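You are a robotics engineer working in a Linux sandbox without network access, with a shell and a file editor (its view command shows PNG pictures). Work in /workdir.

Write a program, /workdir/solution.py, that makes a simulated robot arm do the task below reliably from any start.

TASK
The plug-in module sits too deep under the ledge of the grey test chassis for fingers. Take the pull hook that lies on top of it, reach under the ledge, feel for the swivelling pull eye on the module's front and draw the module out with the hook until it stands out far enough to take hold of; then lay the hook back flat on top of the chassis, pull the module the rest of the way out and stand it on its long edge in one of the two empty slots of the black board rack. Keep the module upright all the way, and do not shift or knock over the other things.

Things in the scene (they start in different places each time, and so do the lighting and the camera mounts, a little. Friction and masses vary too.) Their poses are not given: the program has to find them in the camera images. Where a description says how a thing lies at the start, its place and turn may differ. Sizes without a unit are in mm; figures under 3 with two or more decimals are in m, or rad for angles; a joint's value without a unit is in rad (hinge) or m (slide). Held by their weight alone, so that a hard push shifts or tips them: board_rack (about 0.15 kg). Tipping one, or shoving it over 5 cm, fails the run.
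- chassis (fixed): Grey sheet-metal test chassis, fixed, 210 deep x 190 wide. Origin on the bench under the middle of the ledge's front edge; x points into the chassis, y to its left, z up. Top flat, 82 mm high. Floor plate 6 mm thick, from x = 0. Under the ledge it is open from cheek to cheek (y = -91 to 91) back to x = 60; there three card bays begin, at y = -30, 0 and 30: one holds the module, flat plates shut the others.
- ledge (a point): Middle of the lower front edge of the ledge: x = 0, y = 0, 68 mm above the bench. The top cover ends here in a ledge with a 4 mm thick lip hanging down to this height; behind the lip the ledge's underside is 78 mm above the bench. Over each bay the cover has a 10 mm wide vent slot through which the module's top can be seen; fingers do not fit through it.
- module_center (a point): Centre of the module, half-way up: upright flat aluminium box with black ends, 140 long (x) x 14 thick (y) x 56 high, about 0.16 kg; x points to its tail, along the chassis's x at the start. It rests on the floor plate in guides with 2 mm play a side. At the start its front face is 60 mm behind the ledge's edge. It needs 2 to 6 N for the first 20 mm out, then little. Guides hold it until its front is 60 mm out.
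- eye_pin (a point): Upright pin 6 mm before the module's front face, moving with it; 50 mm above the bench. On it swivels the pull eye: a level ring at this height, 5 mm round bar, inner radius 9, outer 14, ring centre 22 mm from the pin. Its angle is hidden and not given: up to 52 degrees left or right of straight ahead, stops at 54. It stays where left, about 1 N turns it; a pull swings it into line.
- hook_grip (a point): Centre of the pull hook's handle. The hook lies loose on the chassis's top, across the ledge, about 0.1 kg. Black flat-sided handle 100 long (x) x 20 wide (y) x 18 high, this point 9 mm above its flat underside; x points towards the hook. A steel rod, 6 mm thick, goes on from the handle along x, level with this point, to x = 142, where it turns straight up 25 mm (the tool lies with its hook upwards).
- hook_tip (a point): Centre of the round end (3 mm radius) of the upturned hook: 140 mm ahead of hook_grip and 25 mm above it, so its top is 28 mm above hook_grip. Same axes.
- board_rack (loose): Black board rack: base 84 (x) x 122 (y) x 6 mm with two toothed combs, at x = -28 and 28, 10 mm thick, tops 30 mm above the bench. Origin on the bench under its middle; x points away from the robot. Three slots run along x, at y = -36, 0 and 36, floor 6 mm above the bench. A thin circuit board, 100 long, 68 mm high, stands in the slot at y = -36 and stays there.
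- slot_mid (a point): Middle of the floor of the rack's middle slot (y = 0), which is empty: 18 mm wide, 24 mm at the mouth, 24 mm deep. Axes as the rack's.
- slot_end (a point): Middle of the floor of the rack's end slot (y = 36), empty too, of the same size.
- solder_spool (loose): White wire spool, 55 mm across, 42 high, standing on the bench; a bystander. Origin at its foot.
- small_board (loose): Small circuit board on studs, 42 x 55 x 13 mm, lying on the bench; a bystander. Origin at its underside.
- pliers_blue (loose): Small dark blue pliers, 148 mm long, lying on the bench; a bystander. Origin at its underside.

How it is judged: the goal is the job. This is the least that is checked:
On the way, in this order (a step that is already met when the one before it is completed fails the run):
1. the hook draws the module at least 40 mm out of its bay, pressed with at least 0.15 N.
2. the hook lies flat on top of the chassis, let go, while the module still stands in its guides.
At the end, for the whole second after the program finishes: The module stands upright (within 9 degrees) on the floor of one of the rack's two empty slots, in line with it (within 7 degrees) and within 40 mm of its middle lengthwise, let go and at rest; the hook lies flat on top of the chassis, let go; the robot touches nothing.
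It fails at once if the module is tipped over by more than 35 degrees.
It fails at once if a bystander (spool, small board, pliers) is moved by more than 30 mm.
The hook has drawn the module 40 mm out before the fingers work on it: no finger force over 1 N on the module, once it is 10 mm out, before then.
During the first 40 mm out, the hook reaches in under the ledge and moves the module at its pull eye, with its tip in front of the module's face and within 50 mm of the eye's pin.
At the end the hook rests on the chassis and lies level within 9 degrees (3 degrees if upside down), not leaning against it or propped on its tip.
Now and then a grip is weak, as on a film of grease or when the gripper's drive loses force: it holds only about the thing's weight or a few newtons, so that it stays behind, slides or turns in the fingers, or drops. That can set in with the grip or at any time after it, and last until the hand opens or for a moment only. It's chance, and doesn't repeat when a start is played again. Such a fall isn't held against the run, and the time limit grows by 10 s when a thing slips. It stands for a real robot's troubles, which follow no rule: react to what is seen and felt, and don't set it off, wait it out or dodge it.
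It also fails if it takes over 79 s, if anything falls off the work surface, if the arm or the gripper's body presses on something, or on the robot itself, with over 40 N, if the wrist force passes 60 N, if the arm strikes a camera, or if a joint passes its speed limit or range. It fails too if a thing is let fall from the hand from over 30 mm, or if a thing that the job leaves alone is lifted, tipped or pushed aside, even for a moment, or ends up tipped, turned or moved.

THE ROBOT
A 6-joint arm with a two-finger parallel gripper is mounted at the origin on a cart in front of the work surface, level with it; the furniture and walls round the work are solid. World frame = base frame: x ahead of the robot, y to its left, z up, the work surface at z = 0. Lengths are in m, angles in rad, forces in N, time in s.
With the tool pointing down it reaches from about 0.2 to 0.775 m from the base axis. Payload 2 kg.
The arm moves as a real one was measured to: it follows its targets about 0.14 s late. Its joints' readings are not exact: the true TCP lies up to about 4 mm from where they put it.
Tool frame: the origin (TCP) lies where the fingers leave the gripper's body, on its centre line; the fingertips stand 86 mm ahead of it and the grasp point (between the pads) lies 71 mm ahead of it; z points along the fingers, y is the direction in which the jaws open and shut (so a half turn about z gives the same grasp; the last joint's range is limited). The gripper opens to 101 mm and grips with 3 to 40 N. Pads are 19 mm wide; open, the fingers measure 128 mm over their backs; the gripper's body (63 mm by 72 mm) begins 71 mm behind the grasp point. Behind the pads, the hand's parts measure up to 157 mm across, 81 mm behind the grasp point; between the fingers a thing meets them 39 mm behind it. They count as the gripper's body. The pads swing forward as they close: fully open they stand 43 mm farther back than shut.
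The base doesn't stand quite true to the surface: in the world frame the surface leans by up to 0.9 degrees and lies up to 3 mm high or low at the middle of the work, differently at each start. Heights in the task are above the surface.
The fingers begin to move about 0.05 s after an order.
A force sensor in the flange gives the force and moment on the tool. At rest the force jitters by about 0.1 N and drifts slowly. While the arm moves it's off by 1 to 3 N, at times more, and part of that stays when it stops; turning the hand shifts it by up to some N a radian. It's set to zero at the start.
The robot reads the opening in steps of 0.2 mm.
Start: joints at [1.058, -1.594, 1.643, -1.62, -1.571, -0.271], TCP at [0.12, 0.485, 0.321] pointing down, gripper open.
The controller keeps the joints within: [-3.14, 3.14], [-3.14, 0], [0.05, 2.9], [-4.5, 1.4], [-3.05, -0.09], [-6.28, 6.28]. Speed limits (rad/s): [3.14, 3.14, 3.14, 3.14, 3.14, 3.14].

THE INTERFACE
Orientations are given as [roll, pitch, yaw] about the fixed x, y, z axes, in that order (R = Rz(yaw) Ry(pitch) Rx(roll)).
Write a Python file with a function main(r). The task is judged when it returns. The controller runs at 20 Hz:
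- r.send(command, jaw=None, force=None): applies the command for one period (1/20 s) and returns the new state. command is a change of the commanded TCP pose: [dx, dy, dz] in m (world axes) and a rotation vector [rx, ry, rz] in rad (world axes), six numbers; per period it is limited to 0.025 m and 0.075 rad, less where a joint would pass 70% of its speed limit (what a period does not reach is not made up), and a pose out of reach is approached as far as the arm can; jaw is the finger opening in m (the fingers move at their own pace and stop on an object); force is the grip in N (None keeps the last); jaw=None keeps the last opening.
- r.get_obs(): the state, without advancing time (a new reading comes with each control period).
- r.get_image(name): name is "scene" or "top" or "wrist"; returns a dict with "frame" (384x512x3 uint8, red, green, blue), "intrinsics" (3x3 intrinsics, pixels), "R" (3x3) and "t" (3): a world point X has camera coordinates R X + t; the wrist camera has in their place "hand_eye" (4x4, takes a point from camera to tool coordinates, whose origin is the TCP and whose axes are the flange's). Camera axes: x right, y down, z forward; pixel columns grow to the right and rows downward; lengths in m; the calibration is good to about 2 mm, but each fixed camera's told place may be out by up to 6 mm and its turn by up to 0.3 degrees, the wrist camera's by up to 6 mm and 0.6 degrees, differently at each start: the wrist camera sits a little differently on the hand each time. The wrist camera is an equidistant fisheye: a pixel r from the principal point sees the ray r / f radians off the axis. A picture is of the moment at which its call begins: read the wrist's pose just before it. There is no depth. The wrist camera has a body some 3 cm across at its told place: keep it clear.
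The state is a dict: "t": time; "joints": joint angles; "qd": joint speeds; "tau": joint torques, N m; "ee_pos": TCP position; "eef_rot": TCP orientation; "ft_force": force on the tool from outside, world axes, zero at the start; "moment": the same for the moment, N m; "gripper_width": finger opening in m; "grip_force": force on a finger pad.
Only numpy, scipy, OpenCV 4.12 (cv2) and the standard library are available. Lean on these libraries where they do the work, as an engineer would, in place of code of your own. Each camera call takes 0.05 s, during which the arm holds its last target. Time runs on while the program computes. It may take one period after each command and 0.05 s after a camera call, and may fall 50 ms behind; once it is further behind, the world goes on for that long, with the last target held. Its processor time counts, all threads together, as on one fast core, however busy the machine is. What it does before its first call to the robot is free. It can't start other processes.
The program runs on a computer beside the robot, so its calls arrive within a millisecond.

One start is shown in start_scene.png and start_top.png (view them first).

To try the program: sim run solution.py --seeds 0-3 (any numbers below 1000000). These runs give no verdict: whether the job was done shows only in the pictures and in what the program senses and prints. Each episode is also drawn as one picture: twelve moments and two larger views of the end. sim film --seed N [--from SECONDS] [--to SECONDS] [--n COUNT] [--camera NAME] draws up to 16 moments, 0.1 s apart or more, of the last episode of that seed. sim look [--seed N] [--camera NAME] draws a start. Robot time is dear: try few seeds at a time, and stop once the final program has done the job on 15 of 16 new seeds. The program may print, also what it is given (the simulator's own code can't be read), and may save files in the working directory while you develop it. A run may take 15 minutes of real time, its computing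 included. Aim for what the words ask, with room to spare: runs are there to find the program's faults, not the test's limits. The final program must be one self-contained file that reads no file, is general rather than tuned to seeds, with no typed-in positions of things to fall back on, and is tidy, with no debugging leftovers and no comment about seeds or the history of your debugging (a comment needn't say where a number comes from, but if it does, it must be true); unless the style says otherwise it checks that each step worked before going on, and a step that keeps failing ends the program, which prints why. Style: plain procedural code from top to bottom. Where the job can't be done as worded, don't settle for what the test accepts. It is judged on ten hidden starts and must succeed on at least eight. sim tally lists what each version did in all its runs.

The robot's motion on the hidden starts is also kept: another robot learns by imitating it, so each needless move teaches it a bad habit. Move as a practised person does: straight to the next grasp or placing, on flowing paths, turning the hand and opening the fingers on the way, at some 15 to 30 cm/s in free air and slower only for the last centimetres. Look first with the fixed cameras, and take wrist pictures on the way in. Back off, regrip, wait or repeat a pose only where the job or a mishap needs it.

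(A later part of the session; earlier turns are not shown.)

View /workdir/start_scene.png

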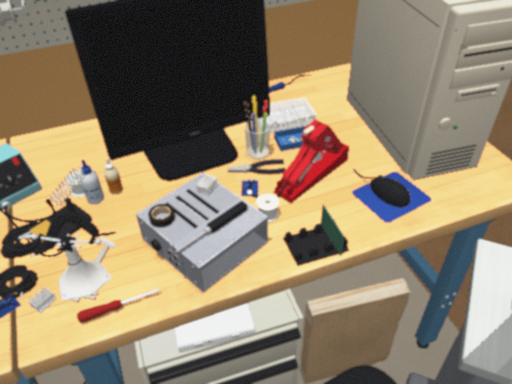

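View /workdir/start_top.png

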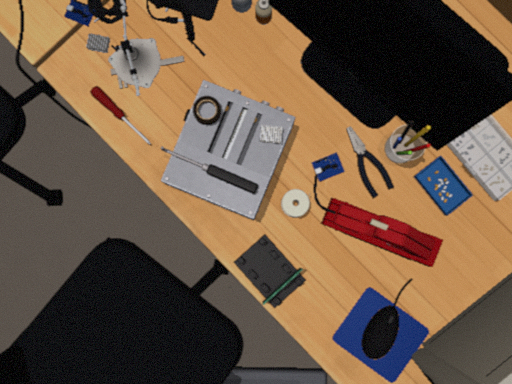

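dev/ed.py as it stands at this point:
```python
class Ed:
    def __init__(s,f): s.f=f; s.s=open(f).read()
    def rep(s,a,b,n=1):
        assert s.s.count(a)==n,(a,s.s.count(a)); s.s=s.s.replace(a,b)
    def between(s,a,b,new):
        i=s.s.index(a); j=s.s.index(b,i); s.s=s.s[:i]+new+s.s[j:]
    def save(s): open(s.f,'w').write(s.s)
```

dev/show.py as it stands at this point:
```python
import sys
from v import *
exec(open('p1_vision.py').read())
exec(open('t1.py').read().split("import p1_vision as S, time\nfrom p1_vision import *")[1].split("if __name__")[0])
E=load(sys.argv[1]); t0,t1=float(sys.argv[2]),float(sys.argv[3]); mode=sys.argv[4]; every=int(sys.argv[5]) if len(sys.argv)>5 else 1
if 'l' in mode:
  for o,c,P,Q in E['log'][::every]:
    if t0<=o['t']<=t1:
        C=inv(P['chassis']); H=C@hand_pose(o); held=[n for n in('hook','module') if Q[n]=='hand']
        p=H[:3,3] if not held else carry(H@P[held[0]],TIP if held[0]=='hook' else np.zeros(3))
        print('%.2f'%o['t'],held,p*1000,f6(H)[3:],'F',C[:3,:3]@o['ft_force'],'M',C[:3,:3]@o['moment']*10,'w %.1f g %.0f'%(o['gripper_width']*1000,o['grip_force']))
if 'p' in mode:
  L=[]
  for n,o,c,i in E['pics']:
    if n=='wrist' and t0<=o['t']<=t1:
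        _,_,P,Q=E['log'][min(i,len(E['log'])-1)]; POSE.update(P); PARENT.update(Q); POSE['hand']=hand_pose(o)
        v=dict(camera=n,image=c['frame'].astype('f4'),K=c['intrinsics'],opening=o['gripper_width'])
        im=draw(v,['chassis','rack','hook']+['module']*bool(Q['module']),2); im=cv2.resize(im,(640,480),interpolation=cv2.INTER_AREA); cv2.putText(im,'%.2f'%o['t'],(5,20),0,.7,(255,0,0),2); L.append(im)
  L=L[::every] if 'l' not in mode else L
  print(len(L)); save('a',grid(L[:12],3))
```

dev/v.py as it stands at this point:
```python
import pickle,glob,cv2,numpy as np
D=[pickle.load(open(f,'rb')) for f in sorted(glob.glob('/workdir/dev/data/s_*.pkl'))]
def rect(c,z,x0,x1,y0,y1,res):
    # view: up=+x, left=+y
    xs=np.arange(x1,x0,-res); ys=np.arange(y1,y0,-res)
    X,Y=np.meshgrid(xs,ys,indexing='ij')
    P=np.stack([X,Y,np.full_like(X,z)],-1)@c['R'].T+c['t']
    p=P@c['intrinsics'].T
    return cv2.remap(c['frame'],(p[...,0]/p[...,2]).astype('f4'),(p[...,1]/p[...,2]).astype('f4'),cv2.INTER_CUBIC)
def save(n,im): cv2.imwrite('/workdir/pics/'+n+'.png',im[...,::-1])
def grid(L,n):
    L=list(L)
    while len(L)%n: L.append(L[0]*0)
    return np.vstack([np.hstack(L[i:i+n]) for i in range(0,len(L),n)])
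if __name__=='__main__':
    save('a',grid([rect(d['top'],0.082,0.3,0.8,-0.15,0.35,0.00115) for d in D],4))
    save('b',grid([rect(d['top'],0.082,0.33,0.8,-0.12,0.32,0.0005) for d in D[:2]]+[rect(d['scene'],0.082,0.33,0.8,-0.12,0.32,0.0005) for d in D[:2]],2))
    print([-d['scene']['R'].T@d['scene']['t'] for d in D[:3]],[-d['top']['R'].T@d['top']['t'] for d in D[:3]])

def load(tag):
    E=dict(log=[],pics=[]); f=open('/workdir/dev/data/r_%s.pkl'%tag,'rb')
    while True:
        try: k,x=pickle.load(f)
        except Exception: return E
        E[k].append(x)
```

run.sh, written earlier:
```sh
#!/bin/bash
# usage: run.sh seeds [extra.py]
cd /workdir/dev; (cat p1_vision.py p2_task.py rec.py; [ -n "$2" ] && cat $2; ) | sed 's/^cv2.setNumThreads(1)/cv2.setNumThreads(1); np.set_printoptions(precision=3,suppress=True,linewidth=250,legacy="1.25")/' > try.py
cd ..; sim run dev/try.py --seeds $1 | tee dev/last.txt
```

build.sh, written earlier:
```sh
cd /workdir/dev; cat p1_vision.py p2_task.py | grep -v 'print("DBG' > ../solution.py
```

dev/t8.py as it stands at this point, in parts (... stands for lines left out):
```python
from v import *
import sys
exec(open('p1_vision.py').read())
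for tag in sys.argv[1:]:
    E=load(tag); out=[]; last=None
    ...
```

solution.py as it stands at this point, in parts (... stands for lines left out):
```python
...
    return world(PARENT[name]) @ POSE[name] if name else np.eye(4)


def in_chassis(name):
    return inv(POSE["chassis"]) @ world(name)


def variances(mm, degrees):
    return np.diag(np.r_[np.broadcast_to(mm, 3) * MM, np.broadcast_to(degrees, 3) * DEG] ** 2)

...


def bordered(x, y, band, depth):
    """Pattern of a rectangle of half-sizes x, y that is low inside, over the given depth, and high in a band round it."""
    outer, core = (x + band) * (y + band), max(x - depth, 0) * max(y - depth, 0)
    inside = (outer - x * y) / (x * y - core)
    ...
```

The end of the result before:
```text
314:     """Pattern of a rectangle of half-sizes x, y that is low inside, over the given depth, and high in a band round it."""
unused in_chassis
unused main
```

```bash
cd /workdir/dev && python3 - <<'E'
from ed import Ed
e=Ed('p1_vision.py')
e.between('def in_chassis','def variances','')
e.rep('that is low inside, over the given depth, and high in a band round it."""','that is low inside, to a depth, and high in a band round it."""')
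e.save()
E
sh build.sh; cd ..; sim run solution.py --seeds 100-103; sim tally | tail -2
```

```text
seed 100: ran (24.47 s, 0.17 s of it while the program computed)
  peaks (forces smoothed over 0.04 s; joint_speed as a share of its limit): {'wrist_N': 15.4, 'joint_speed': 0.44}
  printed:
    The module caught in the slot's mouth; trying again.
    The module stands in the rack's end slot and the hook lies on the chassis.
seed 101: ran (23.07 s, 0.12 s of it while the program computed)
  peaks (forces smoothed over 0.04 s; joint_speed as a share of its limit): {'wrist_N': 12.09, 'joint_speed': 0.46}
  printed:
    The module stands in the rack's end slot and the hook lies on the chassis.
seed 102: ran (23.68 s, 0.13 s of it while the program computed)
  peaks (forces smoothed over 0.04 s; joint_speed as a share of its limit): {'wrist_N': 10.11, 'joint_speed': 0.43}
  printed:
    The module stands in the rack's end slot and the hook lies on the chassis.
seed 103: ran (24.51 s, 0.11 s of it while the program computed)
  peaks (forces smoothed over 0.04 s; joint_speed as a share of its limit): {'wrist_N': 7.38, 'joint_speed': 0.43}
  printed:
    The module stands in the rack's end slot and the hook lies on the chassis.
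seed 100 drawn, picture: /workdir/pics/film_86_100.png
seed 101 drawn, picture: /workdir/pics/film_86_101.png
seed 102 drawn, picture: /workdir/pics/film_86_102.png
seed 103 drawn, picture: /workdir/pics/film_86_103.png
4 run
version 26, dev/try.py: 4 runs, on seeds 13-14,17,21; peak wrist force 10 N, highest fall 0 mm, largest shift of a thing to be left alone 0 mm
version 27, solution.py as it stands: 4 runs, on seeds 100-103; peak wrist force 15 N, highest fall 0 mm, largest shift of a thing to be left alone 0 mm
```

View /workdir/pics/film_86_100.png

```bash
cd /workdir/dev; ./run.sh 100 | grep -v "DBG slide" | cut -c1-200; T=$(grep REC last.txt | awk '{print $2}'); python3 show.py $T 18.5 23 lp 1 | cut -c1-170
```

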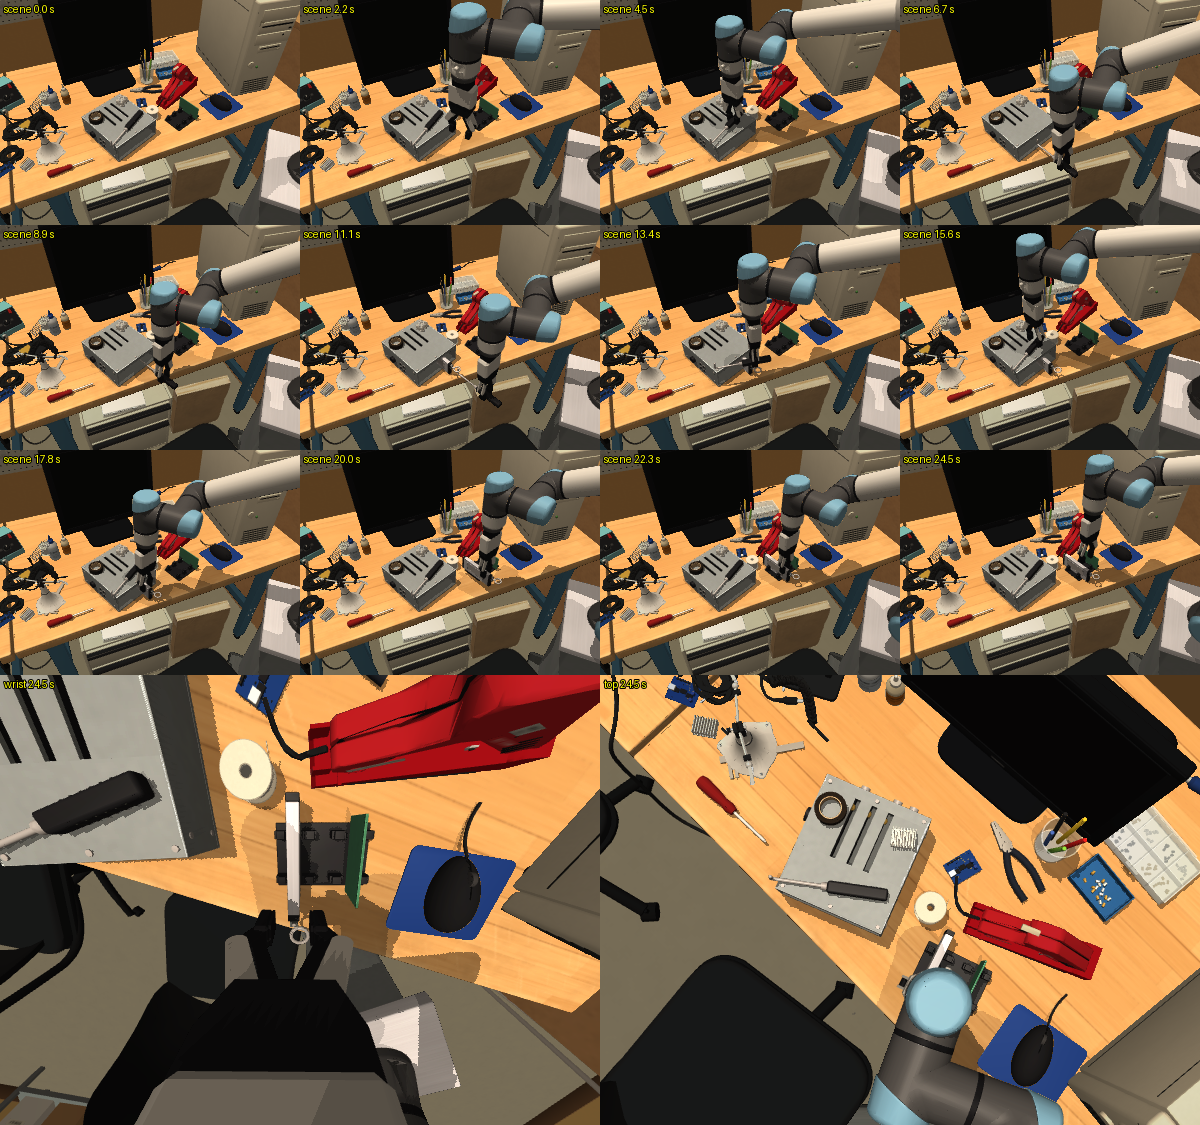

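```text
seed 100: ran (24.44 s, 0.09 s of it while the program computed)
  peaks (forces smoothed over 0.04 s; joint_speed as a share of its limit): {'wrist_N': 15.96, 'joint_speed': 0.44}
  printed:
    REC 5034
    DBG plan {'bay': -0.03, 'swing': 0.0, 'drawn': -0.044, 'pivot': 0, 'slant': 0.0, 'entry': 1, 'exit': 1} 0.037000000000000005
    DBG touch 8.0917 [-0.013  0.006] [-0.02  -0.009]
    DBG pull None 11.0417 1.864103899123457
    DBG lay None 14.3917 [ 10.248 102.476 116.661]
    DBG laid None -6.45848362620498e-05 14.7917
    DBG module 16.6417 0.9791666666666666 0.000295202398231126 [ 26.057 -28.758  34.005   0.998   0.042 -59.543]
    DBG module 17.0417 0.967741935483871 0.0005131109240567824 [ 26.103 -29.714  33.922   2.406   0.02  -69.038]
    DBG module 17.3917 0.8780487804878049 0.00046520926369531424 [ 26.153 -29.437  33.815   3.664  -0.054 -57.011]
    DBG carry 19.1417 1 5.515306151384181e-05 [0.915 0.982 1.   ] [-72.079 202.11   48.371   1.205   1.883  50.432]
    DBG carry 19.4917 1 6.568036804461741e-05 [0.837 0.982 1.   ] [-72.606 169.481  69.101   1.488   0.714  36.527]
    DBG carry 19.8417 1 3.1333315657342095e-05 [1. 1. 1.] [-55.15  103.876  71.033  -1.221   0.891  17.433]
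    DBG carry 20.1917 1 1.627109081724143e-05 [1. 1. 1.] [-11.476  50.075  69.925  -0.221   0.801   3.82 ]
    DBG carry 20.5917 1 -1.6168116373329157e-05 [1. 1. 1.] [ 0.23  32.506 62.387  0.273  0.779  0.06 ]
    DBG seat 20.9417 [ 0.267 -1.754 18.74   0.144 -0.075  0.029]
    The module caught in the slot's mouth; trying again.
    DBG carry 21.1417 1 -4.8991725477328886e-05 [1. 1. 1.] [-0.042 34.869 51.916  0.142  0.688  0.173]
    DBG carry 21.4917 1 -5.812275507347664e-05 [1. 1. 1.] [-0.215 37.57  52.858  0.035  0.074  0.293]
    DBG carry 21.8417 1 -5.845015820361965e-05 [1. 1. 1.] [-0.039 37.47  39.217 -0.089  0.543  0.071]
    DBG seat 22.0917 [-0.059  1.491  1.607 -0.021  0.373  0.043]
    DBG end {'rack': 1.0, 'module': 1.0} 0.037588138100886265 -0.23394628924640498 9.144268329138328e-05 23.0917
    The module stands in the rack's end slot and the hook lies on the chassis.
seed 100 drawn, picture: /workdir/pics/film_87_100.png
1 run
18.54 ['module'] [-16.02 -30.02  35.25] [-0.01  0.02  0.04] F [-5.29  1.06 -0.98] M [ 0.22  0.11 -0.53] w 12.4 g 35
18.59 ['module'] [-23.53 -30.02  35.28] [-0.01  0.01  0.06] F [-5.04  1.22 -1.05] M [ 0.32  1.15 -0.38] w 12.4 g 35
18.64 ['module'] [-31.23 -30.01  35.27] [-0.01  0.02  0.08] F [-5.77  2.18 -1.4 ] M [ 0.15  1.4  -0.54] w 12.4 g 35
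18.69 ['module'] [-38.85 -29.99  35.29] [-0.01  0.02  0.1 ] F [-4.94  2.05 -1.64] M [ 0.19  1.3  -0.52] w 12.4 g 35
18.74 ['module'] [-46.47 -30.    35.3 ] [-0.02  0.02  0.11] F [-4.55  1.54 -1.01] M [ 0.36  0.42 -0.53] w 12.4 g 35
18.84 ['module'] [-61.18 -29.32  36.09] [-0.2   0.11  0.15] F [-6.7   1.51 -1.95] M [ 0.42  2.39 -0.48] w 12.4 g 35
18.89 ['module'] [-67.01 -29.55  36.67] [-0.19  0.1   0.12] F [-5.59  1.06 -1.86] M [ 0.41  1.73 -0.45] w 12.4 g 35
18.94 ['module'] [-72.31 -29.97  38.18] [-0.18  0.1   0.08] F [-6.75  1.2  -2.66] M [ 0.34  2.76 -0.37] w 12.4 g 35
18.99 ['module'] [-76.17 -30.38  40.87] [-0.15  0.09  0.03] F [-6.62  2.44 -2.39] M [ 0.18  2.98 -0.51] w 12.4 g 35
19.04 ['module'] [-78.46 -30.71  44.75] [-0.13  0.07 -0.01] F [-6.07  1.42 -1.87] M [ 0.22  2.54 -0.36] w 12.4 g 35
19.09 ['module'] [-79.62 -31.14  49.47] [-0.1   0.05 -0.06] F [-6.4   1.8  -2.69] M [ 1.06  1.92 -0.37] w 12.4 g 35
19.19 ['module'] [-80.95 -33.5   58.92] [ 0.04  0.   -0.11] F [-5.81  2.97 -1.9 ] M [ 2.05  1.   -0.38] w 12.4 g 35
19.24 ['module'] [-81.18 -36.42  62.46] [ 0.04 -0.   -0.18] F [-5.16  3.69 -2.04] M [ 2.6   1.4  -0.35] w 12.4 g 35
19.29 ['module'] [-81.44 -41.7   65.26] [ 0.02  0.   -0.32] F [-5.93  2.97 -1.29] M [ 2.2   1.27 -0.49] w 12.4 g 35
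19.34 ['module'] [-81.6  -48.82  67.24] [-0.   -0.01 -0.49] F [-5.59  2.96 -1.36] M [ 1.62  1.28 -0.47] w 12.4 g 35
19.39 ['module'] [-81.8  -57.27  68.4 ] [-0.02 -0.02 -0.68] F [-4.78  2.57 -0.94] M [ 1.12  1.27 -0.48] w 12.4 g 35
19.44 ['module'] [-82.03 -66.66  68.99] [-0.04 -0.01 -0.88] F [-6.1   3.37 -1.54] M [ 2.08  1.61 -0.52] w 12.4 g 35
19.54 ['module'] [-82.81 -86.68  69.31] [-0.05  0.01 -1.27] F [-5.87  1.72 -1.85] M [ 0.14  2.54 -0.56] w 12.4 g 35
19.59 ['module'] [-82.19 -95.37  69.43] [-0.04  0.01 -1.42] F [-6.12  2.61 -2.46] M [ 0.98  3.03 -0.51] w 12.4 g 35
19.64 ['module'] [ -80.01 -104.8    69.49] [-0.05  0.   -1.57] F [-7.37  2.31 -2.1 ] M [-0.18  2.97 -0.52] w 12.4 g 35
19.69 ['module'] [ -76.22 -113.9    69.56] [-0.06 -0.01 -1.72] F [-7.09  1.93 -2.19] M [-0.04  2.38 -0.46] w 12.4 g 35
19.74 ['module'] [ -71.41 -122.61   69.62] [-0.07 -0.02 -1.86] F [-6.11  2.78 -1.84] M [ 0.12  2.12 -0.53] w 12.4 g 35
19.79 ['module'] [ -66.03 -131.11   69.58] [-0.08 -0.01 -1.99] F [-6.8   2.17 -0.86] M [ 1.11  2.53 -0.51] w 12.4 g 35
19.89 ['module'] [ -54.64 -148.24   70.48] [-0.18  0.02 -2.29] F [-6.2   1.7  -1.05] M [-0.04  1.48 -0.51] w 12.4 g 35
19.94 ['module'] [ -49.36 -155.42   70.41] [-0.16  0.02 -2.39] F [-5.59  2.64 -0.47] M [ 1.14  2.31 -0.49] w 12.4 g 35
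19.99 ['module'] [ -43.25 -163.43   70.26] [-0.15  0.01 -2.5 ] F [-6.43  2.05  0.49] M [ 0.34  1.53 -0.52] w 12.4 g 35
20.04 ['module'] [ -37.02 -171.56   70.07] [-0.14  0.01 -2.62] F [-5.78  3.24 -1.32] M [ 0.12  1.21 -0.54] w 12.4 g 35
20.09 ['module'] [ -31.05 -179.41   69.83] [-0.13  0.   -2.74] F [-6.47  1.84 -1.68] M [-0.46  0.62 -0.48] w 12.4 g 35
20.14 ['module'] [ -25.69 -186.48   69.45] [-0.12 -0.   -2.85] F [-6.06  1.95 -1.79] M [-1.04  0.37 -0.47] w 12.4 g 35
20.24 ['module'] [ -18.82 -196.13   67.66] [-0.11  0.01 -3.03] F [-5.13  1.15 -1.67] M [-1.42  0.19 -0.57] w 12.4 g 35
20.29 ['module'] [ -17.18 -198.31   66.52] [-0.1   0.   -3.06] F [-6.39  1.95 -1.57] M [-0.63  0.6  -0.64] w 12.4 g 35
20.34 ['module'] [ -16.39 -199.47   65.16] [-0.1   0.   -3.07] F [-6.15  1.97 -1.93] M [-0.19  0.91 -0.54] w 12.4 g 35
20.39 ['module'] [ -16.06 -200.06   63.93] [-0.1   0.01 -3.08] F [-5.85  1.6  -2.04] M [ 0.11  1.24 -0.47] w 12.4 g 35
20.44 ['module'] [ -15.89 -200.33   63.17] [-0.1   0.02 -3.08] F [-6.38  1.95 -1.82] M [ 0.21  1.46 -0.53] w 12.4 g 35
20.49 ['module'] [ -15.78 -200.45   62.72] [-0.1   0.01 -3.08] F [-6.38  2.23 -1.32] M [ 0.34  1.5  -0.55] w 12.4 g 35
20.54 ['module'] [ -15.68 -200.51   62.28] [-0.1   0.   -3.08] F [-6.45  2.3  -0.7 ] M [ 0.43  1.47 -0.47] w 12.4 g 35
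20.64 ['module'] [ -15.28 -201.05   60.06] [-0.08  0.01 -3.07] F [-6.47  1.35 -1.13] M [ 0.1   1.6  -0.54] w 12.4 g 35
20.69 ['module'] [ -15.23 -200.91   58.86] [-0.08 -0.01 -3.06] F [-5.89  1.58 -0.99] M [ 0.11  1.29 -0.46] w 12.4 g 35
20.74 ['module'] [ -15.25 -200.66   57.27] [-0.08 -0.01 -3.07] F [-5.51  2.12 -1.66] M [ 0.14  1.35 -0.38] w 12.4 g 35
20.79 ['module'] [ -15.31 -200.29   55.57] [-0.08 -0.   -3.07] F [-5.74  2.05 -1.76] M [ 0.2   1.43 -0.45] w 12.4 g 35
20.84 ['module'] [ -15.34 -199.84   53.89] [-0.08 -0.   -3.07] F [-4.71  1.77 -1.4 ] M [ 0.29  1.34 -0.51] w 12.4 g 35
20.89 ['module'] [ -15.16 -199.37   52.45] [-0.09 -0.04 -3.07] F [-10.68   1.75  17.99] M [-2.39 13.81 -1.07] w 12.4 g 37
20.94 ['module'] [ -14.53 -198.85   51.38] [-0.08 -0.16 -3.07] F [-6.76  3.34  4.04] M [ 3.18 -0.73 -0.8 ] w 12.4 g 36
20.99 ['module'] [ -15.35 -198.78   50.28] [-0.08 -0.02 -3.07] F [-7.95  3.17 -4.6 ] M [ 3.33  5.27 -0.18] w 12.4 g 35
21.04 ['module'] [ -15.55 -198.99   50.79] [-0.09  0.02 -3.07] F [-5.54  2.25 -1.43] M [ 0.99  0.29 -0.41] w 12.4 g 35
21.09 ['module'] [ -15.47 -198.9    51.74] [-0.09  0.   -3.07] F [-5.67  1.52 -2.13] M [-0.03  1.15 -0.56] w 12.4 g 35
21.19 ['module'] [ -15.3  -198.09   54.09] [-0.09 -0.01 -3.07] F [-5.6   1.24 -1.88] M [ 0.15  1.3  -0.38] w 12.4 g 35
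21.24 ['module'] [ -15.31 -197.52   54.97] [-0.09 -0.01 -3.07] F [-5.81  1.62 -1.7 ] M [ 0.45  1.4  -0.38] w 12.4 g 35
21.29 ['module'] [ -15.23 -197.     55.36] [-0.09 -0.03 -3.07] F [-6.01  1.76 -1.66] M [ 0.57  1.32 -0.49] w 12.4 g 35
21.34 ['module'] [ -15.22 -196.67   54.95] [-0.09 -0.04 -3.07] F [-5.72  1.74 -1.81] M [ 0.52  1.37 -0.44] w 12.4 g 35
21.39 ['module'] [ -15.26 -196.5    53.87] [-0.09 -0.03 -3.07] F [-6.03  2.48 -2.17] M [ 0.65  1.3  -0.5 ] w 12.4 g 35
21.44 ['module'] [ -15.29 -196.43   52.45] [-0.09 -0.02 -3.07] F [-5.75  2.39 -1.78] M [ 0.41  1.39 -0.38] w 12.4 g 35
21.54 ['module'] [ -15.49 -196.33   49.08] [-0.1  -0.01 -3.08] F [-6.27  2.32 -1.71] M [ 0.45  1.71 -0.54] w 12.4 g 35
21.59 ['module'] [ -15.41 -196.32   47.42] [-0.1  -0.02 -3.08] F [-5.82  2.05 -0.74] M [ 0.34  1.22 -0.59] w 12.4 g 35
21.64 ['module'] [ -15.42 -196.35   45.24] [-0.1  -0.02 -3.08] F [-6.09  1.67 -1.37] M [ 0.31  1.38 -0.58] w 12.4 g 35
21.69 ['module'] [ -15.38 -196.37   42.92] [-0.1  -0.02 -3.08] F [-5.85  1.65 -1.44] M [ 0.33  1.3  -0.41] w 12.4 g 35
21.74 ['module'] [ -15.41 -196.4    40.72] [-0.1  -0.01 -3.08] F [-5.24  2.41 -0.97] M [ 0.33  1.34 -0.53] w 12.4 g 35
21.79 ['module'] [ -15.41 -196.42   38.94] [-0.1  -0.   -3.08] F [-5.69  2.31 -1.92] M [ 0.42  1.41 -0.37] w 12.4 g 35
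21.89 ['module'] [ -15.38 -196.45   36.75] [-0.1   0.   -3.08] F [-5.83  2.01 -1.6 ] M [ 0.39  1.43 -0.54] w 12.4 g 35
21.94 ['module'] [ -15.34 -196.44   36.19] [-0.1  -0.01 -3.08] F [-5.37  1.88 -1.47] M [ 0.32  1.33 -0.56] w 12.4 g 35
21.99 ['module'] [ -15.35 -196.43   35.69] [-0.1  -0.01 -3.08] F [-5.27  1.66 -1.29] M [ 0.18  1.39 -0.41] w 12.4 g 35
22.04 ['module'] [ -15.3  -196.41   35.32] [-0.1  -0.02 -3.08] F [-6.37  1.99  6.18] M [ 0.24  5.49 -0.47] w 12.4 g 37
22.09 ['module'] [ -15.01 -196.38   35.29] [-0.09 -0.07 -3.08] F [-8.35  2.13 11.24] M [ 0.23  9.63 -0.61] w 12.4 g 37
22.14 ['module'] [ -14.96 -196.36   35.35] [-0.09 -0.09 -3.08] F [-7.02  2.11  6.73] M [ 0.43  5.63 -0.42] w 12.4 g 37
22.19 ['module'] [ -15.06 -196.36   35.38] [-0.09 -0.07 -3.08] F [-5.73  2.08  2.61] M [ 1.15  0.61 -0.36] w 12.4 g 36
22.24 ['module'] [ -15.11 -196.36   35.38] [-0.09 -0.06 -3.08] F [-5.45  2.01  1.39] M [ 0.92 -0.83 -0.52] w 12.4 g 36
22.29 ['module'] [ -15.25 -196.42   35.3 ] [-0.1  -0.03 -3.08] F [-5.82  1.95  0.41] M [ 0.5   0.81 -0.51] w 17.4 g 0
22.34 ['module'] [ -15.29 -196.41   35.3 ] [-0.1  -0.02 -3.08] F [-5.7   1.76  0.63] M [ 0.35  0.75 -0.48] w 23.7 g 0
22.39 ['module'] [ -15.32 -196.41   35.3 ] [-0.1  -0.02 -3.09] F [-5.71  1.99  0.71] M [ 0.24  0.73 -0.54] w 30.0 g 0
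22.44 ['module'] [ -15.3  -196.42   35.32] [-0.1  -0.02 -3.08] F [-5.68  1.78  0.61] M [ 0.22  0.68 -0.48] w 31.9 g 0
22.49 [] [ -57.58 -194.77   47.79] [-0.1  -0.02 -3.08] F [-5.47  1.92  0.13] M [ 0.2   0.68 -0.49] w 31.9 g 0
22.54 [] [ -57.66 -194.78   47.94] [-0.1  -0.01 -3.08] F [-5.78  1.92 -0.02] M [ 0.3   0.44 -0.53] w 31.9 g 0
22.59 [] [ -57.74 -194.78   48.85] [-0.1   0.01 -3.09] F [-5.57  2.26  0.25] M [ 0.27  0.61 -0.48] w 31.9 g 0
22.64 [] [ -57.84 -194.81   51.42] [-0.1   0.03 -3.09] F [-5.4   1.68 -0.65] M [ 0.23  0.65 -0.45] w 31.9 g 0
22.69 [] [ -57.83 -194.82   55.88] [-0.1   0.04 -3.09] F [-6.07  1.98 -0.5 ] M [ 0.38  0.71 -0.46] w 31.9 g 0
22.74 [] [ -57.7  -194.81   61.8 ] [-0.1   0.02 -3.09] F [-5.1   1.64  0.53] M [ 0.18  0.6  -0.42] w 31.9 g 0
22.79 [] [ -57.59 -194.78   68.49] [-0.1   0.01 -3.08] F [-6.3   2.26 -0.35] M [ 0.34  0.53 -0.46] w 31.9 g 0
22.84 [] [ -57.5  -194.77   75.61] [-0.1  -0.   -3.08] F [-6.59  2.27  0.3 ] M [ 0.29  0.64 -0.48] w 31.9 g 0
22.89 [] [ -57.43 -194.78   82.92] [-0.1  -0.01 -3.08] F [-5.7   2.76 -0.1 ] M [ 0.36  0.52 -0.42] w 31.9 g 0
22.94 [] [ -57.38 -194.76   90.17] [-0.1  -0.02 -3.09] F [-6.69  1.57  0.33] M [ 0.22  0.64 -0.48] w 31.9 g 0
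22.99 [] [ -57.27 -194.76   96.73] [-0.1  -0.05 -3.08] F [-6.18  2.68  0.62] M [ 0.35  0.61 -0.47] w 31.9 g 0
9
```

View /workdir/pics/a.png

```bash
cd /workdir/dev; cat t5.py; cat > t10.py <<'E'
from v import *
import sys
exec(open('p1_vision.py').read())
np.set_printoptions(precision=2,suppress=True,linewidth=200)
for tag in sys.argv[1:]:
    E=load(tag); rows=[]
    for n,o,c,i in E['pics']:
        _,_,P,Q=E['log'][min(i,len(E['log'])-1)]
        if Q['module']=='hand':
            W=P['chassis']@P['rack']; rows.append((o['t'],W,P))
    ref=rows[-1][1]; print(tag)
    for t,W,P in rows:
        d=six(inv(ref)@W); m=six(P['module']); print('  %.2f'%t,d[:3]*1000,d[3:]/DEG,' rack in chassis',six(P['rack'])[:3]*1000,' mod',m[1]*1000,round(m[5]/DEG,2), 'cam',P['wrist'][:3,3]*1000)
E
python3 t10.py 5034 50479 49452 46414 6755 4672 30700
```

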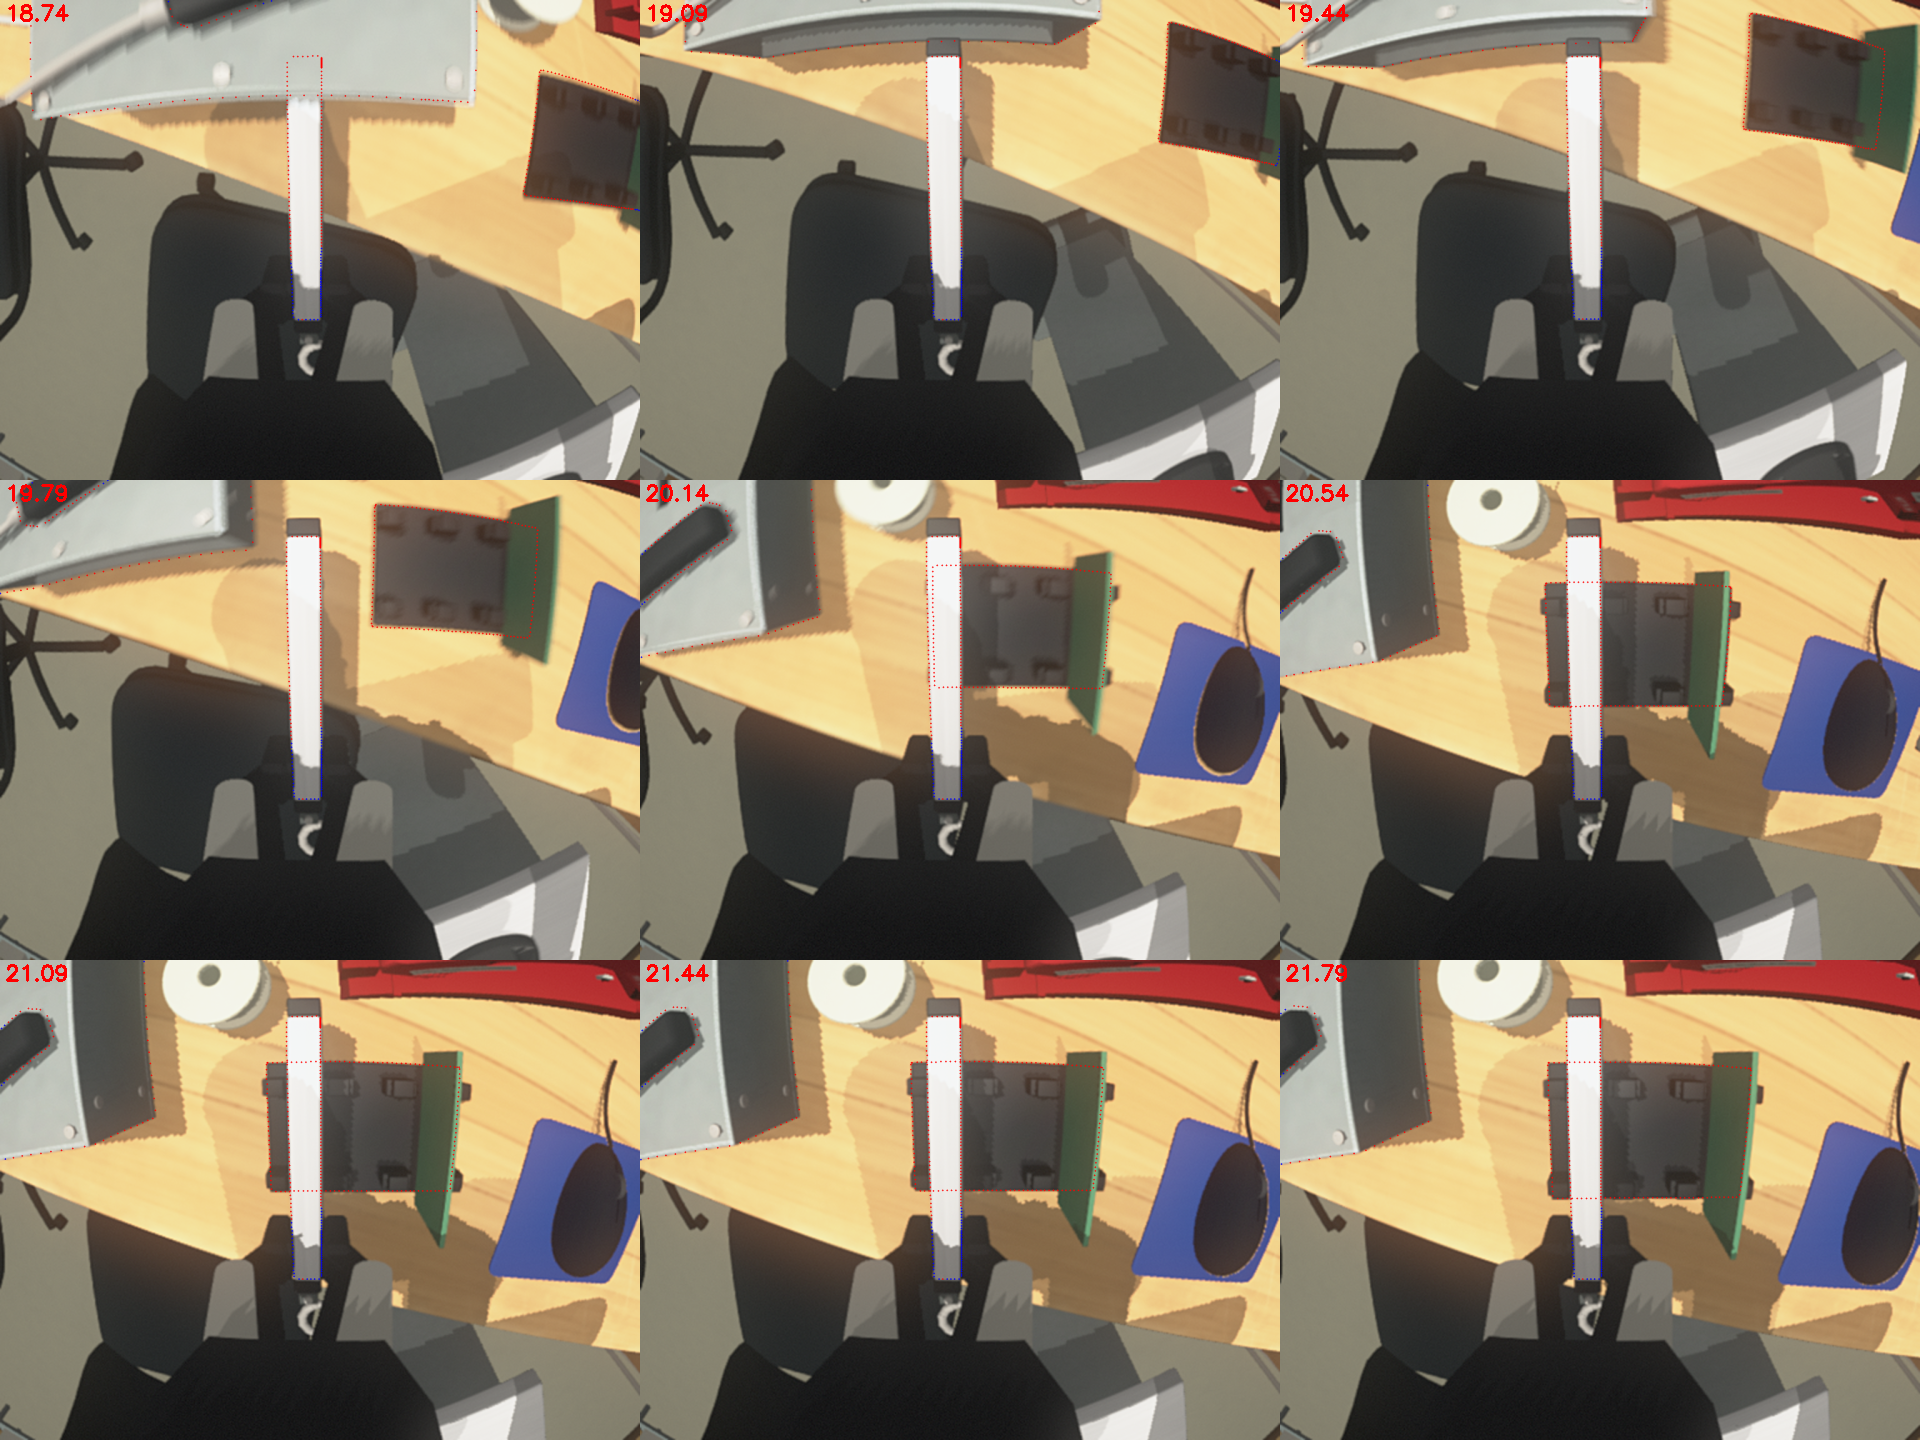

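```text
import sys
from v import *
exec(open('p1_vision.py').read()+open('p2_task.py').read())
exec(open('t1.py').read().split("import p1_vision as S, time\nfrom p1_vision import *")[1].split("if __name__")[0])
L=[]
for tag in sys.argv[1:]:
  E=load(tag); reset(); print(tag)
  for n,o,c,i in E['pics']:
    r=R(o,c)
    if n=='top':
        v=snap(r,'top'); find_chassis_and_rack(v); find_hook(v, np.arange(-30, 240, 3) * MM, np.arange(-125, 125, 3) * MM, TOP); print(' top',f6(POSE['rack'])); continue
    _,_,P,Q=E['log'][min(i,len(E['log'])-1)]
    if Q['module']=='hand':
        if PARENT['module']!='hand': place('module','hand',P['module'],(.1,.5,.1),(.1,.1,.3))
        loosen('rack',(.5,.5,.1),.03); v=observe(r,['chassis','rack','module'])
        m=f6(inv(world('rack'))@world('module'))
        if abs(m[1]-36)<70: print('  %.2f'%o['t'],f6(POSE['chassis'])[2:5],f6(POSE['rack']),'inhand',f6(POSE['module'])[[1,5]],'mod in rack',m,np.array(list(v['fits'].values()))); im=draw(v,['rack','module'],4)[100:1100,600:1500]
    else:
        PARENT['module']=None
        d=np.hypot(*(inv(world('hook'))@hand_pose(o))[:2,3])
        observe(r,['chassis']+(['hook']+['hand']*bool(d<.06) if o['t']<3.7 else []))
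  L.append(im)
save('a',grid(L,2))
5034
  18.04 [-0.73 -1.33  1.22] [-0.14  0.15  0.05]  rack in chassis [ -17.18 -234.42   -0.05]  mod 0.0 0.0 cam [ 86.61  -7.24 171.6 ]
  18.39 [-0.92 -1.14  1.25] [-0.15  0.15  0.08]  rack in chassis [ -17.17 -234.31   -0.06]  mod 0.14216671312350582 -0.06 cam [ 86.62  -7.24 171.53]
  18.74 [-0.11 -2.68 -0.23] [0.04 0.06 0.07]  rack in chassis [ -15.93 -235.79   -0.31]  mod 0.6045986836996375 0.24 cam [ 86.4   -6.67 171.87]
  19.09 [-0.34 -2.83  0.67] [-0.05  0.04  0.05]  rack in chassis [ -16.72 -235.85   -0.27]  mod 0.668427509746301 0.51 cam [ 86.39  -6.44 172.17]
  19.44 [-0.21 -4.02  0.88] [-0.08  0.02  0.04]  rack in chassis [ -16.99 -236.97   -0.24]  mod 0.6792376841653089 0.55 cam [ 86.33  -6.26 172.26]
  19.79 [ 0.63 -3.07 -0.34] [0.02 0.   0.04]  rack in chassis [ -16.61 -236.47   -0.41]  mod 0.70501057013921 0.58 cam [ 86.24  -6.08 172.3 ]
  20.14 [ 0.5  -3.15 -0.3 ] [ 0.01 -0.01  0.03]  rack in chassis [ -17.03 -236.51   -0.4 ]  mod 0.7008848875450432 0.6 cam [ 86.21  -5.99 172.34]
  20.54 [ 0.09  0.28 -0.02] [-0.   -0.02  0.03]  rack in chassis [ -16.9  -233.55   -0.31]  mod 0.689922249358518 0.6 cam [ 86.19  -5.96 172.36]
  21.09 [0.08 0.08 0.05] [-0.   -0.01  0.01]  rack in chassis [ -16.82 -233.84   -0.31]  mod 0.6788322234396704 0.6 cam [ 86.18  -5.95 172.38]
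  21.44 [ 0.16 -0.02 -0.01] [-0. -0.  0.]  rack in chassis [ -16.82 -233.87   -0.3 ]  mod 0.6700388164170104 0.59 cam [ 86.16  -5.94 172.39]
  21.79 [ 0. -0.  0.] [0. 0. 0.]  rack in chassis [ -16.87 -233.86   -0.3 ]  mod 0.6634236843422786 0.59 cam [ 86.15  -5.94 172.41]
50479
  18.67 [-0.31 -2.17  0.99] [-0.11  0.02 -0.13]  rack in chassis [-127.93 -249.07    0.01]  mod 0.0 0.0 cam [ 84.03  -3.86 170.39]
  19.02 [-0.28 -2.09  0.93] [-0.1   0.01 -0.09]  rack in chassis [-127.86 -249.1     0.01]  mod -0.08421396645256686 0.01 cam [ 84.05  -3.85 170.42]
  19.37 [ 0.16 -2.57  0.4 ] [-0.05  0.02 -0.07]  rack in chassis [-127.86 -249.69   -0.13]  mod -0.20882458830806636 -0.23 cam [ 83.98  -3.69 170.49]
  19.72 [ 0.54 -2.8   0.42] [-0.05  0.02 -0.04]  rack in chassis [-127.92 -250.01   -0.17]  mod -0.21461687238829832 -0.23 cam [ 84.09  -3.67 170.69]
  20.07 [ 0.5  -2.6  -0.09] [-0.01  0.02  0.01]  rack in chassis [-128.   -249.81   -0.26]  mod -0.2124726034495739 -0.23 cam [ 84.08  -3.63 170.74]
  20.42 [ 0.5  -2.2  -0.31] [-0.    0.01  0.01]  rack in chassis [-127.85 -249.5    -0.29]  mod -0.21685613076081658 -0.23 cam [ 84.08  -3.65 170.77]
  20.77 [ 0.25 -2.15 -0.28] [ 0.    0.01 -0.01]  rack in chassis [-128.   -249.41   -0.3 ]  mod -0.22380821057019518 -0.25 cam [ 84.08  -3.65 170.79]
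  21.22 [ 0.12 -0.17 -0.04] [ 0.    0.   -0.01]  rack in chassis [-127.35 -248.14   -0.25]  mod -0.2225944750256814 -0.25 cam [ 84.08  -3.62 170.81]
  21.57 [ 0.02 -0.03 -0.02] [-0.  0. -0.]  rack in chassis [-127.35 -248.04   -0.25]  mod -0.2241063643693674 -0.25 cam [ 84.08  -3.62 170.81]
  21.92 [ 0. -0.  0.] [-0.  0.  0.]  rack in chassis [-127.36 -248.06   -0.25]  mod -0.22447049774406969 -0.25 cam [ 84.08  -3.61 170.79]
49452
  18.36 [ 0.98 -0.87 -0.5 ] [-0.03  0.04 -0.05]  rack in chassis [-188.31 -207.91   -0.01]  mod 0.0 0.0 cam [ 86.64  -4.55 171.94]
  18.71 [ 0.94 -0.8  -0.42] [-0.04  0.03 -0.05]  rack in chassis [-188.31 -207.9    -0.01]  mod -0.202215273186336 0.04 cam [ 86.67  -4.52 171.97]
  19.06 [-0.31 -0.59 -0.29] [-0.04  0.04 -0.09]  rack in chassis [-189.45 -206.88   -0.  ]  mod -0.2505020100248319 -0.07 cam [ 86.74  -4.45 172.21]
  19.41 [-0.06 -2.09 -0.31] [-0.02  0.02 -0.16]  rack in chassis [-190.39 -208.13   -0.09]  mod -0.23323814682709076 -0.06 cam [ 86.86  -4.37 172.49]
  20.06 [ 0.02 -1.54 -0.38] [-0.01  0.02 -0.06]  rack in chassis [-190.05 -207.8    -0.08]  mod -0.2476257690030753 -0.07 cam [ 86.85  -4.39 172.6 ]
  20.41 [-0.09 -0.47 -0.09] [-0.02  0.01 -0.04]  rack in chassis [-189.72 -207.03   -0.03]  mod -0.2548578660922117 -0.07 cam [ 86.85  -4.36 172.63]
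  20.81 [-0.09 -0.29  0.01] [-0.01  0.   -0.04]  rack in chassis [-189.71 -207.02   -0.03]  mod -0.2565747422663875 -0.07 cam [ 86.82  -4.33 172.65]
  21.16 [-0.05 -0.27  0.04] [-0.01  0.   -0.03]  rack in chassis [-189.74 -207.05   -0.03]  mod -0.2569705318015642 -0.07 cam [ 86.8   -4.32 172.66]
  21.51 [-0.  0. -0.] [-0.  0. -0.]  rack in chassis [-189.54 -206.93   -0.03]  mod -0.2594219515821928 -0.08 cam [ 86.79  -4.31 172.67]
46414
  17.43 [-0.85 -1.72  1.21] [-0.09  0.21  0.05]  rack in chassis [ -69.86 -197.94    0.06]  mod 0.0 0.0 cam [ 79.66  -7.47 169.34]
  17.77 [-0.78 -1.76  1.21] [-0.09  0.2   0.04]  rack in chassis [ -69.86 -197.97    0.05]  mod 0.0015029807751275493 -0.05 cam [ 79.67  -7.4  169.41]
  18.12 [-0.2  -1.99  1.74] [-0.12  0.17 -0.03]  rack in chassis [ -69.56 -198.15    0.02]  mod 0.1319250619896495 -0.0 cam [ 79.73  -7.01 169.87]
  18.48 [ 0.24 -3.05  1.59] [-0.09  0.1  -0.01]  rack in chassis [ -69.46 -199.1    -0.15]  mod 0.1896829817312111 0.27 cam [ 79.66  -6.71 170.11]
  18.82 [ 0.42 -2.76  0.88] [-0.07  0.05 -0.  ]  rack in chassis [ -69.4  -198.85   -0.28]  mod 0.21415957020825968 0.32 cam [ 79.53  -6.51 170.19]
  19.18 [ 0.46 -1.95  0.32] [-0.04  0.03  0.01]  rack in chassis [ -69.31 -198.07   -0.37]  mod 0.2339666354168845 0.33 cam [ 79.46  -6.43 170.22]
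  19.52 [ 0.51 -1.8  -0.09] [-0.02  0.    0.01]  rack in chassis [ -69.26 -198.19   -0.45]  mod 0.2128148674918939 0.36 cam [ 79.41  -6.39 170.23]
  19.88 [ 0.09 -0.36 -0.02] [-0.01  0.    0.  ]  rack in chassis [ -69.24 -197.14   -0.43]  mod 0.20318655497442564 0.36 cam [ 79.4   -6.43 170.22]
  20.27 [ 0.17 -0.16 -0.01] [-0.01  0.   -0.  ]  rack in chassis [ -69.12 -197.07   -0.44]  mod 0.19738552603790974 0.37 cam [ 79.39  -6.45 170.21]
  20.62 [ 0.11 -0.06 -0.02] [-0.01 -0.    0.  ]  rack in chassis [ -69.15 -197.04   -0.45]  mod 0.19104028274443632 0.38 cam [ 79.38  -6.48 170.2 ]
  20.98 [ 0. -0. -0.] [-0.  0.  0.]  rack in chassis [ -69.24 -197.04   -0.45]  mod 0.1839000580231086 0.39 cam [ 79.37  -6.52 170.19]
6755
  17.53 [-0.69 -0.85 -0.95] [0.12 0.09 0.4 ]  rack in chassis [-128.28 -196.55    0.05]  mod 0.0 0.0 cam [ 81.57  -6.73 171.42]
  17.88 [-0.87 -1.09 -0.82] [0.1  0.08 0.21]  rack in chassis [-128.61 -196.58    0.07]  mod 0.03162549190524691 -0.08 cam [ 81.61  -6.63 171.55]
  18.23 [-0.3  -1.35 -0.31] [0.04 0.05 0.14]  rack in chassis [-128.25 -196.89    0.09]  mod 0.1486680522956531 0.05 cam [ 81.66  -6.27 171.97]
  18.58 [ 0.13 -1.45  0.08] [0.04 0.05 0.09]  rack in chassis [-128.19 -196.99    0.05]  mod 0.1729771199390944 0.12 cam [ 81.86  -6.33 172.43]
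  18.93 [ 0.25 -1.19 -0.06] [0.05 0.04 0.06]  rack in chassis [-128.12 -196.76    0.02]  mod 0.1786059443289122 0.14 cam [ 81.85  -6.37 172.6 ]
  19.28 [ 0.25 -0.84 -0.02] [0.01 0.   0.05]  rack in chassis [-128.09 -196.38    0.05]  mod 0.20992299954578778 0.21 cam [ 81.78  -6.14 172.75]
  19.63 [ 0.15 -0.78 -0.02] [ 0.   -0.    0.03]  rack in chassis [-128.04 -196.4     0.05]  mod 0.1986174958039931 0.2 cam [ 81.75  -6.12 172.76]
  20.13 [ 0.17 -0.26  0.05] [-0.    0.    0.02]  rack in chassis [-127.9  -196.09    0.07]  mod 0.19758605095267098 0.2 cam [ 81.76  -6.12 172.72]
  20.48 [ 0.09 -0.08  0.04] [-0.    0.    0.01]  rack in chassis [-127.91 -196.02    0.07]  mod 0.19687684984095125 0.2 cam [ 81.76  -6.11 172.68]
  20.83 [ 0. -0.  0.] [-0.  0. -0.]  rack in chassis [-127.97 -195.94    0.07]  mod 0.19551609964132788 0.2 cam [ 81.76  -6.11 172.64]
4672
  19.30 [-0.64 -0.58  2.15] [-0.17  0.22  0.03]  rack in chassis [-101.   -151.77    0.14]  mod 0.0 0.0 cam [ 83.51  -4.01 174.19]
  19.60 [-0.77 -0.87  2.04] [-0.16  0.21  0.01]  rack in chassis [-101.22 -151.93    0.15]  mod 0.057426449455441515 -0.03 cam [ 83.51  -3.99 174.2 ]
  19.90 [-0.64 -0.95  2.03] [-0.17  0.2  -0.01]  rack in chassis [-101.04 -152.04    0.15]  mod 0.011092181931861657 -0.02 cam [ 83.54  -3.99 174.26]
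  20.25 [-0.51 -0.94  2.08] [-0.17  0.19  0.02]  rack in chassis [-100.94 -152.05    0.14]  mod -0.07960438449778248 -0.09 cam [ 83.59  -3.95 174.39]
  20.55 [-0.46 -1.    2.29] [-0.17  0.17  0.03]  rack in chassis [-101.18 -152.      0.13]  mod -0.1794743844940581 -0.21 cam [ 83.7   -3.88 174.66]
  20.85 [-0.12 -1.75  1.34] [-0.1   0.08  0.01]  rack in chassis [-100.85 -152.85   -0.27]  mod -0.1565436339736375 -0.19 cam [ 83.64  -3.74 174.96]
  21.15 [ 0.37 -2.08  0.9 ] [-0.08  0.05  0.01]  rack in chassis [-100.91 -153.19   -0.4 ]  mod -0.1531811130485542 -0.19 cam [ 83.6   -3.69 175.03]
  21.50 [ 0.48 -1.73  0.4 ] [-0.05  0.03  0.  ]  rack in chassis [-100.85 -152.98   -0.52]  mod -0.1521385398168804 -0.19 cam [ 83.54  -3.69 175.1 ]
  21.80 [ 0.33 -1.64  0.14] [-0.03  0.02  0.  ]  rack in chassis [-101.   -153.06   -0.58]  mod -0.16945503611769872 -0.2 cam [ 83.5   -3.68 175.13]
  22.10 [ 0.23 -0.17  0.08] [-0.01  0.01 -0.01]  rack in chassis [-100.77 -152.     -0.61]  mod -0.17025434651838092 -0.2 cam [ 83.48  -3.67 175.13]
  22.55 [0.2  0.   0.03] [-0.01  0.    0.  ]  rack in chassis [-100.78 -151.93   -0.64]  mod -0.1699885556525463 -0.21 cam [ 83.46  -3.66 175.13]
  22.85 [ 0.07  0.04 -0.01] [-0. -0. -0.]  rack in chassis [-100.87 -151.96   -0.66]  mod -0.16948832840510453 -0.21 cam [ 83.45  -3.65 175.12]
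  23.15 [0. 0. 0.] [ 0.  0. -0.]  rack in chassis [-100.9  -152.03   -0.67]  mod -0.17036348596220294 -0.21 cam [ 83.45  -3.65 175.12]
30700
  19.17 [-0.51 -0.78  3.04] [-0.23  0.22 -0.04]  rack in chassis [-103.05 -188.78    0.01]  mod 0.0 0.0 cam [ 82.25  -6.64 170.27]
  19.52 [-0.93 -0.69  3.08] [-0.22  0.21 -0.04]  rack in chassis [-103.27 -188.65    0.01]  mod 0.0 0.0 cam [ 82.27  -6.62 170.27]
  19.82 [-1.09 -0.77  3.04] [-0.22  0.2  -0.03]  rack in chassis [-103.4  -188.62    0.02]  mod -0.06538127947596796 0.0 cam [ 82.3   -6.57 170.29]
  20.12 [-1.14 -0.85  3.  ] [-0.21  0.19 -0.01]  rack in chassis [-103.57 -188.58    0.02]  mod -0.20281691854262104 -0.1 cam [ 82.34  -6.5  170.34]
  20.42 [-2.03 -0.94  2.9 ] [-0.19  0.19  0.03]  rack in chassis [-104.36 -188.63   -0.  ]  mod -0.27617519049954636 -0.22 cam [ 82.35  -6.43 170.39]
  20.77 [-2.41 -1.23  2.76] [-0.17  0.19  0.04]  rack in chassis [-104.49 -188.85   -0.01]  mod -0.26641376722385507 -0.24 cam [ 82.33  -6.39 170.52]
  21.07 [-0.33 -1.68  2.95] [-0.18  0.19  0.02]  rack in chassis [-103.42 -189.35   -0.02]  mod -0.26174175454945364 -0.25 cam [ 82.43  -6.4  170.58]
  21.37 [ 0.34 -2.99  1.57] [-0.1   0.08  0.02]  rack in chassis [-103.24 -190.67   -0.36]  mod -0.23450445283974888 -0.24 cam [ 82.37  -6.27 170.68]
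  21.67 [ 0.3  -3.47  0.94] [-0.06  0.05  0.02]  rack in chassis [-103.46 -191.14   -0.51]  mod -0.2271788759468463 -0.23 cam [ 82.36  -6.24 170.76]
  22.02 [ 0.41 -0.44  0.57] [-0.03  0.02  0.01]  rack in chassis [-103.44 -188.91   -0.57]  mod -0.22418229193308958 -0.23 cam [ 82.32  -6.21 170.68]
  22.57 [0.31 0.05 0.35] [-0.01  0.01  0.01]  rack in chassis [-103.73 -188.53   -0.61]  mod -0.22194196024386081 -0.22 cam [ 82.28  -6.19 170.6 ]
  22.87 [0.16 0.08 0.07] [-0.  0.  0.]  rack in chassis [-103.89 -188.52   -0.64]  mod -0.22447549435167458 -0.22 cam [ 82.25  -6.19 170.54]
  23.17 [0. 0. 0.] [-0.  0. -0.]  rack in chassis [-104.02 -188.58   -0.64]  mod -0.22703202517579724 -0.22 cam [ 82.23  -6.19 170.49]
```

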